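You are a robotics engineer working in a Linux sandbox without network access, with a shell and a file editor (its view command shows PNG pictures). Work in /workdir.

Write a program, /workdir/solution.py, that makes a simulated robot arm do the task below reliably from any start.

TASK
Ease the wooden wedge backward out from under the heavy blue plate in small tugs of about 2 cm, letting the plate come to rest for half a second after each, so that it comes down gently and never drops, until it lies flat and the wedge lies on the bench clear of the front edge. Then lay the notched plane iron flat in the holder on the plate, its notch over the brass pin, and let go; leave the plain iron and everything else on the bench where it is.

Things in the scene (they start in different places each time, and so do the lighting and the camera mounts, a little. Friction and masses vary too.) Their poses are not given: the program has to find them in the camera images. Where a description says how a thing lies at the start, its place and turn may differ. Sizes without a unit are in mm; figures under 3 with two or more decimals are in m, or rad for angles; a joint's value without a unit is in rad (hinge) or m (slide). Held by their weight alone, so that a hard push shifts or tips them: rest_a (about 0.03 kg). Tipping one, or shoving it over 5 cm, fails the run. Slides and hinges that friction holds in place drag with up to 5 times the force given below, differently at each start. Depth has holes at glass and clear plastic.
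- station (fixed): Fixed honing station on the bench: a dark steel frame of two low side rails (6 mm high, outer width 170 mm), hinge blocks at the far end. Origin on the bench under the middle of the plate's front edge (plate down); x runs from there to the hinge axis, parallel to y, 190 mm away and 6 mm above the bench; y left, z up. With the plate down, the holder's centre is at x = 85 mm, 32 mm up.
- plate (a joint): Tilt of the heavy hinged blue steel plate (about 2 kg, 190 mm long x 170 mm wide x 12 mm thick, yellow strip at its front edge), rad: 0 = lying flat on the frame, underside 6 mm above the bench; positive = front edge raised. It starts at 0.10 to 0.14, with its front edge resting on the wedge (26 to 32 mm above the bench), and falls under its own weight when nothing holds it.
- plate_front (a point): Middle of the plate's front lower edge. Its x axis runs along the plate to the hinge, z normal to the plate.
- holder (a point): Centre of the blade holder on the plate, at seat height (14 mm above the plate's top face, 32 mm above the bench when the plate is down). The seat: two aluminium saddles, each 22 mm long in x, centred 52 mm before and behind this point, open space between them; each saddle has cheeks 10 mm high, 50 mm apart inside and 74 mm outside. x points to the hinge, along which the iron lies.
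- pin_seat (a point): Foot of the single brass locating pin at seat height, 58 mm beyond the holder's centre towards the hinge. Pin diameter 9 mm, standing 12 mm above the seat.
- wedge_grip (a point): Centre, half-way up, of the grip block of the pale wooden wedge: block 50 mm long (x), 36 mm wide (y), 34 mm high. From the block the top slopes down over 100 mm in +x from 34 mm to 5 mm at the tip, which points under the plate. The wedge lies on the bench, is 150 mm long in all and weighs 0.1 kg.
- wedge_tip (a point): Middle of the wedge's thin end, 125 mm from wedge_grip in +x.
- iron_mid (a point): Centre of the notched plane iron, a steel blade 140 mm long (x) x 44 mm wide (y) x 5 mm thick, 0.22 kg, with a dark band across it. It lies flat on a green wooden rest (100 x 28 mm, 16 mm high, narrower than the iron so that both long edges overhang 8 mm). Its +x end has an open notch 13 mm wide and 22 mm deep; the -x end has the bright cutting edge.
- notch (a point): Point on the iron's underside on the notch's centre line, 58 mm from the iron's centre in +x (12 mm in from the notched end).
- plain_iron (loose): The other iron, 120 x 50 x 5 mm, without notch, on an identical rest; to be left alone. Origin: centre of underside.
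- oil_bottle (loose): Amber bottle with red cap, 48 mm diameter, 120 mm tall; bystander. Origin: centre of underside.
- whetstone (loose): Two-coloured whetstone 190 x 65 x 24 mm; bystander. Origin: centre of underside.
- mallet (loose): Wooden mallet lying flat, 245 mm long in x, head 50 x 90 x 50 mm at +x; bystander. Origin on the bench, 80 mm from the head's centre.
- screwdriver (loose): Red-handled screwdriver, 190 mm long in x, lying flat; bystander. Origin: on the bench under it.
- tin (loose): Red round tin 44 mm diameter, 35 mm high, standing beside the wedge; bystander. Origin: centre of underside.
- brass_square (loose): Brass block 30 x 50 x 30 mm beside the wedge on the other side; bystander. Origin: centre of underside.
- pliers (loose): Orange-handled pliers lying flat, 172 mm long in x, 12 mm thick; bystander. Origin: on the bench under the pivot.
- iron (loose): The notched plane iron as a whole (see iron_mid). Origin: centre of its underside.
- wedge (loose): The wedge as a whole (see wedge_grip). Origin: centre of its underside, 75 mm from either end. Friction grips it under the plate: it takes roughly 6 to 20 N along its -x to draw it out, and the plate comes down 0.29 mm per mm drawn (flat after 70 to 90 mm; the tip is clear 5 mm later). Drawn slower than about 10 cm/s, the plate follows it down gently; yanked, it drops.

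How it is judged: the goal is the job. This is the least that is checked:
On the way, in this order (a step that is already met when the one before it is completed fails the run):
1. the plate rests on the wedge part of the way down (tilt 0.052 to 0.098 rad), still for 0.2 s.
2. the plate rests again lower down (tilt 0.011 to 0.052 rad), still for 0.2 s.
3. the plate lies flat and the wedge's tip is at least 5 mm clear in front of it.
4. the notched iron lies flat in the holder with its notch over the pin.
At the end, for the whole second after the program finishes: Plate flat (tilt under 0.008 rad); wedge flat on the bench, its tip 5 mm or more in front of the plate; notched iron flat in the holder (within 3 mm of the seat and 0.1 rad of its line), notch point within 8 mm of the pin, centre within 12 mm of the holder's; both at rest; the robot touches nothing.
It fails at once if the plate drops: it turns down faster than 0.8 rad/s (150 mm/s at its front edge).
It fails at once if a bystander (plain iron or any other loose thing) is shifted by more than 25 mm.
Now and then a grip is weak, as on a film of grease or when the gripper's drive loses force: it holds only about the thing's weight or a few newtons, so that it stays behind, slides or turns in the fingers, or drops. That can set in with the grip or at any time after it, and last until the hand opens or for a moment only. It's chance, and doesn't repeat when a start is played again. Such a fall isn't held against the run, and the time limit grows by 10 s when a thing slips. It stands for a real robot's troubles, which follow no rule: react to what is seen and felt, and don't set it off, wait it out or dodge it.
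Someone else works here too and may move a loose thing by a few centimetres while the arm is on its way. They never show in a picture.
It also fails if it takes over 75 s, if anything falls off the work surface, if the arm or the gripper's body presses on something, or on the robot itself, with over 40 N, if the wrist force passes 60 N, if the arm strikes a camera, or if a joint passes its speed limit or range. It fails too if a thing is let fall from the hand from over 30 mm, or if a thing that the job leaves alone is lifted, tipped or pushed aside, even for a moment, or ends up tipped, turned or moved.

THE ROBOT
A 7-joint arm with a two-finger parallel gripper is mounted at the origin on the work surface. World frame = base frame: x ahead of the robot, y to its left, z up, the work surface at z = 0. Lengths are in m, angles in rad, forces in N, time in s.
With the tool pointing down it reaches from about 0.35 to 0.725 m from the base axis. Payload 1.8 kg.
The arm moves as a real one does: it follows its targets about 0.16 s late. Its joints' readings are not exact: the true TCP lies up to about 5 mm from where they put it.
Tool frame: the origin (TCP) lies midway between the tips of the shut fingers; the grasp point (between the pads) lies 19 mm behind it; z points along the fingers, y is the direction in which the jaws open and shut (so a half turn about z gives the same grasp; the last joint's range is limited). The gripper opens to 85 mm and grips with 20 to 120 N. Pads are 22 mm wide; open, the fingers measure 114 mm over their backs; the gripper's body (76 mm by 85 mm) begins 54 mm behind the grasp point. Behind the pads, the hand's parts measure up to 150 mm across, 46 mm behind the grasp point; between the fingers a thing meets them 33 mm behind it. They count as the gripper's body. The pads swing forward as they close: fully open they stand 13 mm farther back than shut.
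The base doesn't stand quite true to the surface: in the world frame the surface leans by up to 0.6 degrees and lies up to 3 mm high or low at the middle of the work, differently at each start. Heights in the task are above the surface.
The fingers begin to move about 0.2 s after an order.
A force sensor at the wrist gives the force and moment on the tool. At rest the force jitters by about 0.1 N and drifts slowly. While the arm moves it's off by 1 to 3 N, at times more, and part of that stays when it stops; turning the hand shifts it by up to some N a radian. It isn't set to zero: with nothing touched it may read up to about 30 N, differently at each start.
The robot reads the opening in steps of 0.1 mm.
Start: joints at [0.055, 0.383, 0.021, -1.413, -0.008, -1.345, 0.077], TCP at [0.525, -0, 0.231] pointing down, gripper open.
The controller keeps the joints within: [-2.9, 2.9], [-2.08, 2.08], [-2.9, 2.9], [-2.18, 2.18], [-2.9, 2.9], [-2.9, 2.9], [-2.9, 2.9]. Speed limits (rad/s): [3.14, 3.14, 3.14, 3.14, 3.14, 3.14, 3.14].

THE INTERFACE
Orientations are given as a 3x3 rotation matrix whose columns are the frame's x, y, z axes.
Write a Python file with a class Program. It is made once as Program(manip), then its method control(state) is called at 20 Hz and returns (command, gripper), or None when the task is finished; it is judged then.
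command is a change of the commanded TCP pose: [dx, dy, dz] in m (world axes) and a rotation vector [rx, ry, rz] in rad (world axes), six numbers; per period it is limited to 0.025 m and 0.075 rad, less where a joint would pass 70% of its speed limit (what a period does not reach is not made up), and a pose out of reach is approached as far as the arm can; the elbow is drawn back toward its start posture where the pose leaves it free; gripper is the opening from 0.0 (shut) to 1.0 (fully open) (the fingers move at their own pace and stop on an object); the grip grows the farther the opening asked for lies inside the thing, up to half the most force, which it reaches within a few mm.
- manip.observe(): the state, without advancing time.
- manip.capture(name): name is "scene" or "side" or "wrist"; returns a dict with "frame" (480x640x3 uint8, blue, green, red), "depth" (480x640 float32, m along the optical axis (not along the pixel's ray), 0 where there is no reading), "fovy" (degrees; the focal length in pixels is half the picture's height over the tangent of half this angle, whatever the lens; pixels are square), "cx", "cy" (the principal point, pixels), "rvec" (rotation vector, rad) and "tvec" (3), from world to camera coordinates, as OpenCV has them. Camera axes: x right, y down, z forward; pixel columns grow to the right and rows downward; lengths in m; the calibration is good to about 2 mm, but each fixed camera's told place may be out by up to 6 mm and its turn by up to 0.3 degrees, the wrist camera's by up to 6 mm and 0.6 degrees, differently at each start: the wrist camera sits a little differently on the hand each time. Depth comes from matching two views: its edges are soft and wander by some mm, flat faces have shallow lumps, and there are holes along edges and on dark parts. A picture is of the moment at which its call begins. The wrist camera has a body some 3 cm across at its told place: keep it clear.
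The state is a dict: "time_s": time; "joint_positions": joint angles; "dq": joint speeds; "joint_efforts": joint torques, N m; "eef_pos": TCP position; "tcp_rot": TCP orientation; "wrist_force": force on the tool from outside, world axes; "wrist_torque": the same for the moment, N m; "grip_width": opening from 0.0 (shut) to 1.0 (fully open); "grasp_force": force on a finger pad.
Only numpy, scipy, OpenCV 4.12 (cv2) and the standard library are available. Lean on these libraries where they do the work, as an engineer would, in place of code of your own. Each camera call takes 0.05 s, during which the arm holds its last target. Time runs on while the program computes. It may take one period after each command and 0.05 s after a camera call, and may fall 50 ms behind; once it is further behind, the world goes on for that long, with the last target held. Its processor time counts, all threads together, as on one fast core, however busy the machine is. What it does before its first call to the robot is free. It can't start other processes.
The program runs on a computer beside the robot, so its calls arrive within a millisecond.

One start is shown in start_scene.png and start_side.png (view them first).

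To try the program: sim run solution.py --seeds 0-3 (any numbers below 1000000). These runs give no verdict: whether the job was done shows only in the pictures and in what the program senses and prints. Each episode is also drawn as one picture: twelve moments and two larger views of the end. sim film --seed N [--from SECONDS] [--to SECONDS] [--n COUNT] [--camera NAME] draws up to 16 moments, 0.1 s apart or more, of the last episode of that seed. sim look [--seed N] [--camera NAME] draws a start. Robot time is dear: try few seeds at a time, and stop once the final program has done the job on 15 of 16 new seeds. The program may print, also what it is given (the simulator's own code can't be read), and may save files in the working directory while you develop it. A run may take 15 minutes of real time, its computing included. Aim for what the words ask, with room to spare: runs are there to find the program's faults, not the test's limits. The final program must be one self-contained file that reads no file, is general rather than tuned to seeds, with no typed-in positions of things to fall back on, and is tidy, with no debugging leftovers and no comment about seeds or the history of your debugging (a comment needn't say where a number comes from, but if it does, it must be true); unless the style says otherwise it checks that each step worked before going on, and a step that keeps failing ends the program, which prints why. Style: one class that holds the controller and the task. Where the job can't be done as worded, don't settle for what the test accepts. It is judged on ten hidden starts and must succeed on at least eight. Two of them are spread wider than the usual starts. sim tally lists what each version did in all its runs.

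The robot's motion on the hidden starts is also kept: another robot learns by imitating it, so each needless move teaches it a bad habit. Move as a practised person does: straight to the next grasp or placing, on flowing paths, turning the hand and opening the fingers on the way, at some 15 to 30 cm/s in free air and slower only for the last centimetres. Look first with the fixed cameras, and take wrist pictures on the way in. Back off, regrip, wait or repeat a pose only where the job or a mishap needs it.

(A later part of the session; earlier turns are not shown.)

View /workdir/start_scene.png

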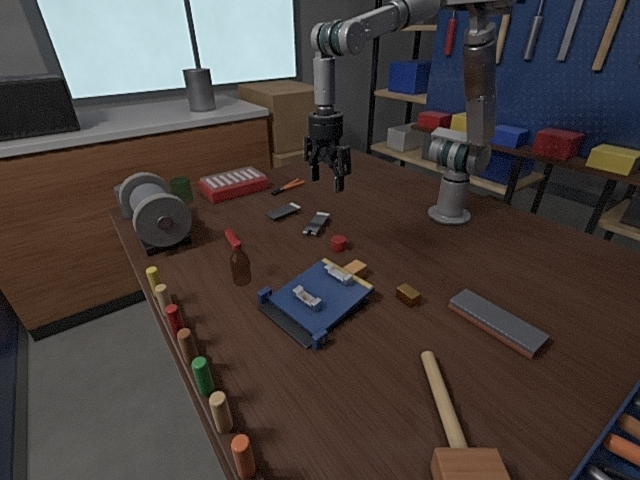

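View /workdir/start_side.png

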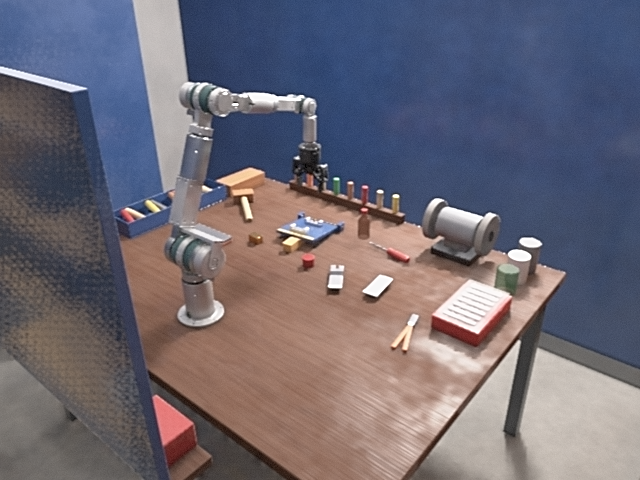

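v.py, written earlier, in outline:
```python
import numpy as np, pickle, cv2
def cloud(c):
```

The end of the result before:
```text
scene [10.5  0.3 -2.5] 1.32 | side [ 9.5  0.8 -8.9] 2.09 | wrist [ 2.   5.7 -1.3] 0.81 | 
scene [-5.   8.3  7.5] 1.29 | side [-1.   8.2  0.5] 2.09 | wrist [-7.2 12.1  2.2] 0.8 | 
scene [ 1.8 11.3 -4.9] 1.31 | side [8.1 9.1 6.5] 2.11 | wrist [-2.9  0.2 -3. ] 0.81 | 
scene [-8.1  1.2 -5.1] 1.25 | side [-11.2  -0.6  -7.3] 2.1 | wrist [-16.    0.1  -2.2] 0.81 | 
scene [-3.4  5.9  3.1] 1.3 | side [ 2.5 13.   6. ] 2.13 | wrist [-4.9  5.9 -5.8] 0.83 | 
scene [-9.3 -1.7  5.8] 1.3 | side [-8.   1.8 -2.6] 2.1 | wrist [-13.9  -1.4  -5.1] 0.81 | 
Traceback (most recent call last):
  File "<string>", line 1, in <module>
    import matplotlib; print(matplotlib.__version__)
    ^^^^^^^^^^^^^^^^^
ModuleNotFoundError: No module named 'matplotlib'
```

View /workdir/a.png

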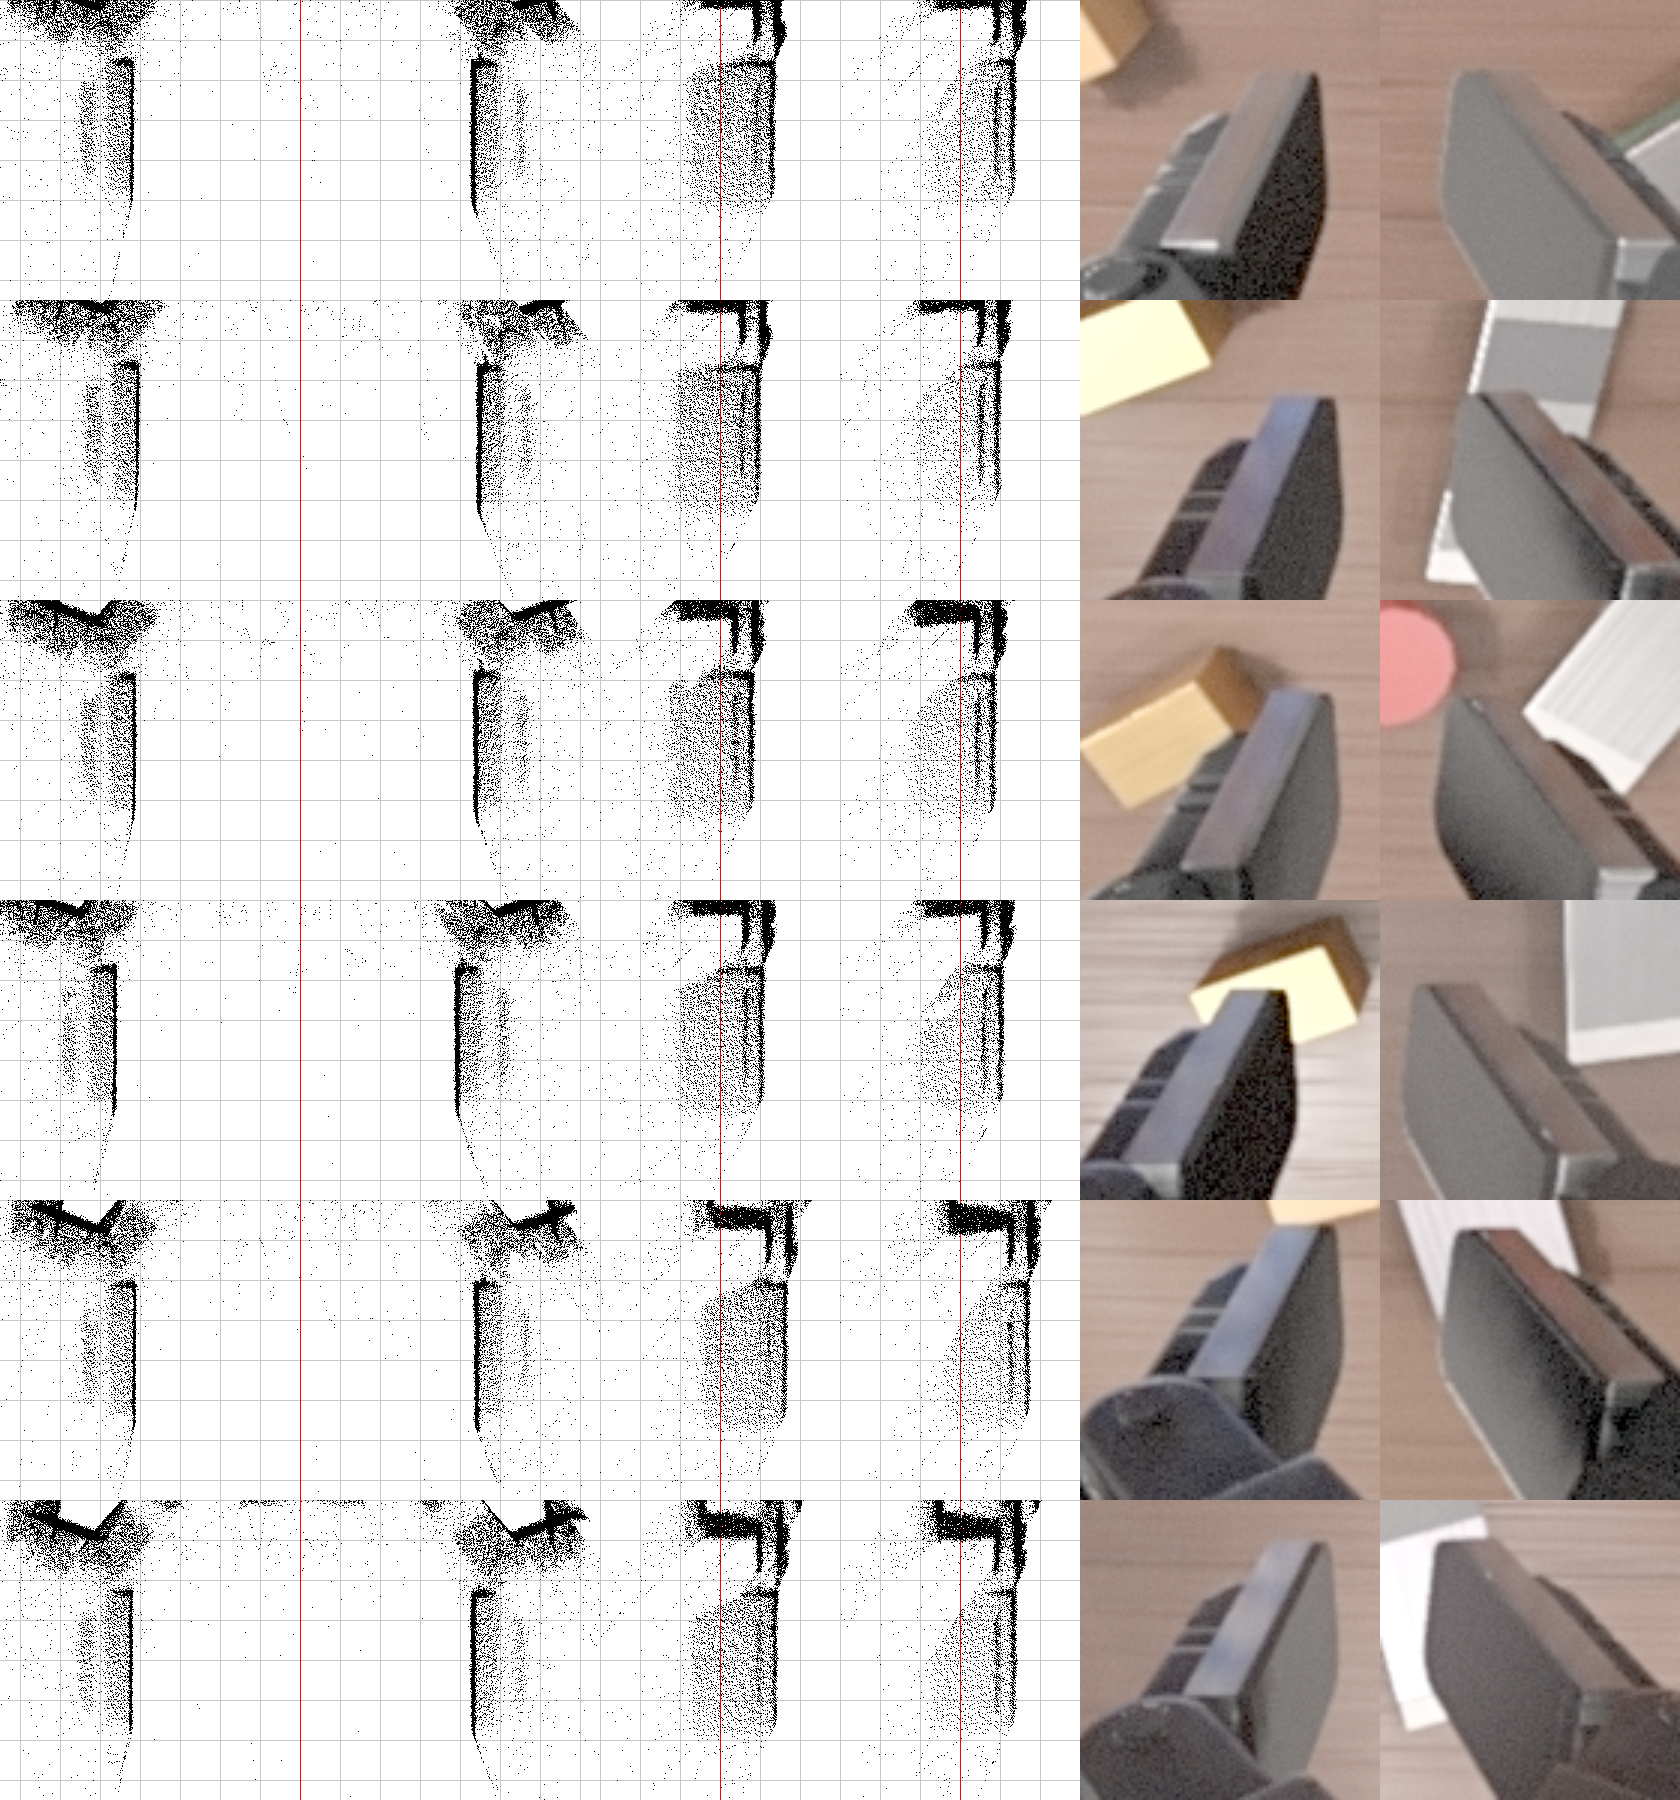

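```bash
cd /workdir; cat > probe2.py <<'E'
import numpy as np, pickle
class Program:
    def __init__(s, m): s.m=m; s.g=s.run(); s.log=[]; s.c=np.zeros(4); s.pics=[]
    def mv(s,d,T,g,hold=12,pic=()):
        n=int(T/.05);p=0
        for i in range(1,n+1+hold):
            u=min(i/n,1);q=u**3*(10-15*u+6*u*u);e=np.array(d)*(q-p);p=q;s.c=s.c+e
            if i in pic or i==n+hold: s.pics.append((s.m.observe(),s.m.capture('wrist')))
            yield np.r_[e[:3],0,0,e[3]],g
    def run(s):
        yield from s.mv([-.03,.05,-.13,.1],1.1,.7,pic=(8,14,20))
        yield from s.mv([-.02,0,0,0],.6,.7)
        yield from s.mv([-.002,0.002,0,0],.3,.43)
        yield from s.mv([-.05,-.23,0,-.2],1.5,.43,pic=(15,22,27))
        yield from s.mv([0,0,-.03,0],1,.7)
    def control(s, st):
        s.log.append((st,s.c.copy()))
        r=next(s.g,None)
        if r is None: pickle.dump((s.log,s.pics),open('data/m.pkl','wb'))
        return r
E
sim run probe2.py --seeds 1; cat > v3.py <<'E'
from v import *
from scipy.spatial.transform import Rotation as Ro
np.set_printoptions(precision=1,suppress=True,linewidth=200)
log,pics=pickle.load(open('data/m.pkl','rb'));p0=log[0][0]['eef_pos'];f0=log[0][0]['wrist_force']
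for st,c in log[::2]:
    print('%.2f'%st['time_s'],c*1000,(st['eef_pos']-p0-c[:3])*1000,(Ro.from_matrix(st['tcp_rot']@np.diag([1,-1,-1])).as_rotvec()-[0,0,c[3]])*1000,st['wrist_force']-f0,round(st['grip_width']*85,1))
L=[p[1]['frame'] for p in pics]+[pics[0][1]['frame']*0]
cv2.imwrite('a.png',np.vstack([np.hstack(L[i:i+3]) for i in(0,3,6,9)]))
for st,c in pics:
    P,o=cloud(c);print((st['tcp_rot'].T@(o-st['eef_pos']))*1000)
E
python3 v3.py
```

View /workdir/a.png

```text
seed 1: ran (9.25 s)
  peaks (forces smoothed over 0.04 s; joint_speed as a share of its limit): {'wrist_N': 1.69, 'joint_speed': 0.18}
seed 1 drawn, picture: /workdir/pics/film_7_1.png
1 run
0.00 [0. 0. 0. 0.] [0. 0. 0.] [13.1  7.4  8.2] [0. 0. 0.] 85.0
0.10 [-0.2  0.3 -0.8  0.7] [ 0.2 -0.4  0.9] [12.9  7.4  7.5] [ 0.2 -0.   0. ] 85.0
0.20 [-1.3  2.2 -5.8  4.5] [ 2.  -2.6  5.9] [11.8  5.2  3.6] [0.2 0.3 0.4] 85.0
0.30 [ -3.9   6.4 -16.8  12.9] [ 5.4 -8.1 13.9] [ 7.2 -0.4 -5. ] [0.2 0.1 0.8] 72.9
0.45 [ -7.7  12.8 -33.4  25.7] [  5.6 -14.6  17.9] [  1.7   0.6 -14.7] [-0.3 -0.7 -0.1] 59.5
0.55 [-12.5  20.8 -54.   41.5] [  8.4 -17.5  28.4] [  2.5  -3.4 -21.7] [0.8 1.1 1.1] 59.5
0.65 [-17.5  29.2 -76.   58.5] [  9.9 -19.1  34.2] [  2.8  -5.1 -25.5] [ 0.2 -0.  -0.8] 59.5
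0.80 [-22.3  37.2 -96.6  74.3] [  6.8 -14.9  25.6] [  4.7  -0.7 -19.8] [-0.5 -0.2 -0.7] 59.5
0.90 [ -26.1   43.6 -113.2   87.1] [  7.8 -14.7  27.8] [  1.6  -3.5 -16.1] [0.3 0.3 0.4] 59.5
1.00 [ -28.7   47.8 -124.2   95.5] [  6.3 -13.   22.9] [  2.2  -2.4 -13.9] [ 0.2 -0.3  0.7] 59.5
1.15 [ -29.8   49.7 -129.2   99.3] [ 3.3 -8.2 11. ] [ 3.1 -1.2 -5.5] [-0.9  0.2 -1.3] 59.5
1.25 [ -30.   50. -130.  100.] [ 3.1 -7.9  6.7] [-0.1 -1.9 -1.1] [ 0.3 -0.1  0. ] 59.5
1.35 [ -30.   50. -130.  100.] [ 2.5 -6.5  3.9] [ 1.  -1.   0.5] [0.1 0.2 0.1] 59.5
1.45 [ -30.   50. -130.  100.] [ 2.6 -6.3  2.8] [ 0.2 -0.9  1.8] [ 0.6  0.3 -0.1] 59.5
1.55 [ -30.   50. -130.  100.] [ 2.6 -6.4  2.4] [-0.2 -0.6  1.7] [0.3 0.2 0.2] 59.5
1.65 [ -30.   50. -130.  100.] [ 2.5 -6.9  2.1] [-0.3 -0.2  0.8] [0.1 0.4 0.1] 59.5
1.75 [ -30.   50. -130.  100.] [ 2.3 -7.   1.9] [-0.3  0.2  0.4] [0.1 0.2 0.1] 59.5
1.90 [ -30.   50. -130.  100.] [ 2.1 -7.1  1.8] [-0.2  0.7  0.1] [0.3 0.2 0.1] 59.5
2.00 [ -30.9   50.  -130.   100. ] [ 2.9 -7.1  1.7] [-0.2  0.8  0.1] [0.2 0.1 0.1] 59.5
2.10 [ -35.1   50.  -130.   100. ] [ 7.3 -7.1  1.6] [-0.5 -0.6  0.4] [0.4 0.2 0.6] 59.5
2.20 [ -41.7   50.  -130.   100. ] [11.4 -6.9 -0.1] [ 0.6 -0.6 -0.6] [ 1.1  0.8 -1. ] 59.5
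2.30 [ -47.4   50.  -130.   100. ] [11.2 -7.4  0.2] [-0.2  1.  -0.3] [1.  0.4 0.1] 59.5
2.40 [ -49.9   50.  -130.   100. ] [ 7.1 -7.3  1. ] [-0.4  3.3  0.5] [ 0.4 -0.3  0.8] 59.5
2.50 [ -50.   50. -130.  100.] [ 3.4 -6.8  1.5] [-0.3  3.5  1.6] [0.3 0.4 0.1] 59.5
2.60 [ -50.   50. -130.  100.] [ 2.5 -6.9  1.8] [-0.4  1.8  1.2] [ 0.1  0.2 -0. ] 59.5
2.70 [ -50.   50. -130.  100.] [ 2.3 -7.   1.9] [-0.2  1.1  0.3] [0.2 0.2 0.1] 59.5
2.80 [ -50.   50. -130.  100.] [ 2.3 -7.   1.9] [-0.2  0.7 -0.3] [0.2 0.2 0.1] 59.5
2.90 [ -50.   50. -130.  100.] [ 2.3 -7.1  1.9] [-0.1  0.5 -0.5] [ 0.2  0.2 -0.1] 59.5
3.00 [ -50.   50. -130.  100.] [ 2.2 -7.1  1.9] [-0.1  0.3 -0.4] [-0.   0.2  0.1] 59.5
3.15 [ -50.1   50.1 -130.   100. ] [ 2.3 -7.3  2. ] [-0.1  0.3 -0.2] [0.3 0.2 0.1] 59.5
3.25 [ -51.4   51.4 -130.   100. ] [ 3.5 -8.4  2. ] [-0.3  0.  -0. ] [ 0.4  0.3 -0.2] 59.5
3.35 [ -52.   52. -130.  100.] [ 3.7 -8.3  2. ] [-0.2 -0.4  0.8] [-0.1 -0.3 -0.2] 53.6
3.45 [ -52.   52. -130.  100.] [ 2.8 -7.3  1.9] [0.1 0.2 1. ] [0.1 0.3 0.2] 38.9
3.55 [ -52.   52. -130.  100.] [ 2.6 -7.   1.9] [0.  0.  0.9] [ 0.4  0.3 -0.1] 36.5
3.65 [ -52.   52. -130.  100.] [ 2.5 -7.1  1.9] [-0.1  0.1  0.4] [ 0.3  0.2 -0.2] 36.5
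3.75 [ -52.   52. -130.  100.] [ 2.4 -7.1  2. ] [-0.1  0.   0. ] [ 0.6  0.2 -0.1] 36.5
3.85 [ -52.   52. -130.  100.] [ 2.4 -7.1  2. ] [-0.  -0.  -0.4] [ 0.4  0.4 -0.1] 36.5
4.00 [ -52.   52. -130.  100.] [ 2.3 -7.1  2. ] [-0.  -0.  -0.6] [ 0.3  0.3 -0.1] 36.5
4.10 [ -52.1   51.4 -130.    99.5] [ 2.4 -6.5  2. ] [0.  0.  0.2] [ 0.1  0.3 -0.2] 36.5
4.20 [ -53.    47.6 -130.    96.2] [ 3.1 -3.   2.1] [ 0.1 -0.   3.6] [ 0.2  0.1 -0.1] 36.5
4.30 [ -54.9   38.7 -130.    88.4] [4.8 4.7 1.8] [ 1.9 -1.  10.4] [ 0.7  1.  -0.1] 36.5
4.40 [ -58.1   24.  -130.    75.6] [ 6.4 12.2  1.8] [ 1.  -0.5 18.3] [0.1 1.1 1.1] 36.5
4.50 [ -62.5    3.7 -130.    58. ] [ 8.2 19.6  1.8] [ 0.7 -0.3 24.7] [0.3 1.5 0.8] 36.5
4.60 [ -67.9  -21.  -130.    36.5] [ 9.8 25.9  1.9] [ 0.1 -0.3 30.7] [1.4 0.1 1. ] 36.5
4.70 [ -73.9  -48.7 -130.    12.5] [11.1 30.6  2. ] [-0.3 -0.4 35.6] [ 1.4 -1.  -1. ] 36.5
4.85 [ -80.1  -77.3 -130.   -12.5] [ 9.2 21.1  2.3] [-6.9  1.8 27.2] [-0.  -1.4  0.4] 36.5
4.95 [ -86.1 -105.  -130.   -36.5] [10.8 30.3  2.1] [-2.6  1.4 36.4] [-1.4 -1.5 -0.3] 36.5
5.05 [ -91.5 -129.7 -130.   -58. ] [10.9 29.5  2.5] [-1.6 -0.3 35. ] [-1.3 -0.5  0.1] 36.5
5.20 [ -95.9 -150.  -130.   -75.6] [3.7 9.1 3. ] [-8.3  1.1 15. ] [-0.9 -2.   0.4] 36.5
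5.30 [ -99.1 -164.7 -130.   -88.4] [ 3.7 11.2  2.6] [-2.1 -0.1 13.9] [-0.1 -0.7  0.5] 36.5
5.40 [-101.  -173.6 -130.   -96.2] [3.6 9.1 2.7] [-0.  -0.4 14.6] [-0.3 -0.2 -0.3] 36.5
5.55 [-101.9 -177.4 -130.   -99.5] [ 0.4 -5.6  2.7] [-7.1  2.5  2.7] [-0.8 -2.3  1.1] 36.5
5.65 [-102. -178. -130. -100.] [ 1.5 -5.   2.1] [ 1.1  0.  -2.1] [ 0.1  0.5 -0.6] 36.5
5.75 [-102. -178. -130. -100.] [ 1.9 -6.3  2.1] [ 1.1 -0.5 -2.5] [-0.   0.8 -0.2] 36.5
5.85 [-102. -178. -130. -100.] [ 1.8 -7.5  2. ] [ 0.6 -0.2 -2.7] [-0.1  0.1  0. ] 36.5
5.95 [-102. -178. -130. -100.] [ 1.8 -8.   2. ] [-0.3  0.4 -1.1] [-0.4 -0.1 -0.1] 36.5
6.05 [-102. -178. -130. -100.] [ 2.3 -7.2  1.8] [ 0.6  0.3 -0.5] [-0.1 -0.   0.2] 36.5
6.15 [-102. -178. -130. -100.] [ 2.5 -7.2  1.7] [ 0.4  0.5 -0. ] [-0.   0.1  0. ] 36.5
6.30 [-102. -178. -130. -100.] [ 2.7 -7.1  1.5] [0.2 0.9 0.3] [-0.1 -0.1 -0.1] 36.5
6.40 [-102.  -178.  -130.3 -100. ] [ 2.8 -7.2  1.7] [0.1 1.  0.2] [-0.2  0.   0.1] 36.5
6.50 [-102.  -178.  -131.7 -100. ] [ 3.  -7.2  3.1] [0.2 1.1 0.3] [-0.3 -0.1  0. ] 36.5
6.60 [-102.  -178.  -134.9 -100. ] [ 4.  -7.6  6.1] [-0.9 -2.   0.6] [0.1 0.  0.1] 49.7
6.70 [-102.  -178.  -139.5 -100. ] [ 3.7 -7.4  9.2] [-0.9 -3.8  0.2] [-0.7 -0.6  0.6] 59.4
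6.80 [-102. -178. -145. -100.] [ 3.4 -7.5 10.9] [-1.1 -4.   0.2] [-0.6  0.3 -0.7] 59.5
6.90 [-102.  -178.  -150.5 -100. ] [ 3.1 -7.3 10.9] [-0.8 -2.6  0.2] [-0.1 -0.1 -0.2] 59.5
7.00 [-102.  -178.  -155.1 -100. ] [ 2.7 -7.3  9.7] [-0.7 -1.3  0.2] [-0.3 -0.2 -0. ] 59.5
7.10 [-102.  -178.  -158.3 -100. ] [ 2.5 -7.2  7.7] [-0.6 -0.4  0.2] [-0.4  0.2  0.2] 59.5
7.20 [-102.  -178.  -159.7 -100. ] [ 2.4 -7.2  5.3] [-0.5  0.1  0.2] [-0.5  0.1 -0.3] 59.5
7.30 [-102. -178. -160. -100.] [ 2.4 -7.1  3.3] [-0.2  0.2  0.4] [-0.2 -0.5 -0.3] 59.5
7.40 [-102. -178. -160. -100.] [ 2.4 -7.   2.4] [ 0.2 -0.1  0.1] [-0.1 -0.3  0.1] 59.5
7.50 [-102. -178. -160. -100.] [ 2.5 -6.9  2.1] [ 0.4 -0.3 -0.1] [-0.2 -0.   0.3] 59.5
7.60 [-102. -178. -160. -100.] [ 2.4 -7.   2. ] [ 0.2 -0.  -0.1] [-0.1 -0.   0.2] 59.5
7.70 [-102. -178. -160. -100.] [ 2.4 -7.   1.8] [0.2 0.2 0. ] [-0.1 -0.2  0.2] 59.5
7.80 [-102. -178. -160. -100.] [ 2.4 -7.   1.7] [0.1 0.5 0. ] [-0.2 -0.1  0.5] 59.5
7.95 [-102. -178. -160. -100.] [ 2.3 -7.   1.5] [0.2 0.9 0.1] [-0.  -0.1  0.2] 59.5
[  77.8  -10.1 -143.5]
[  77.8  -10.1 -143.4]
[  77.8  -10.1 -143.4]
[  77.8  -10.1 -143.5]
[  77.8  -10.1 -143.4]
[  77.8  -10.1 -143.5]
[  77.8  -10.1 -143.4]
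[  77.8  -10.1 -143.5]
[  77.8  -10.1 -143.4]
[  77.8  -10.1 -143.4]
[  77.8  -10.1 -143.4]
```

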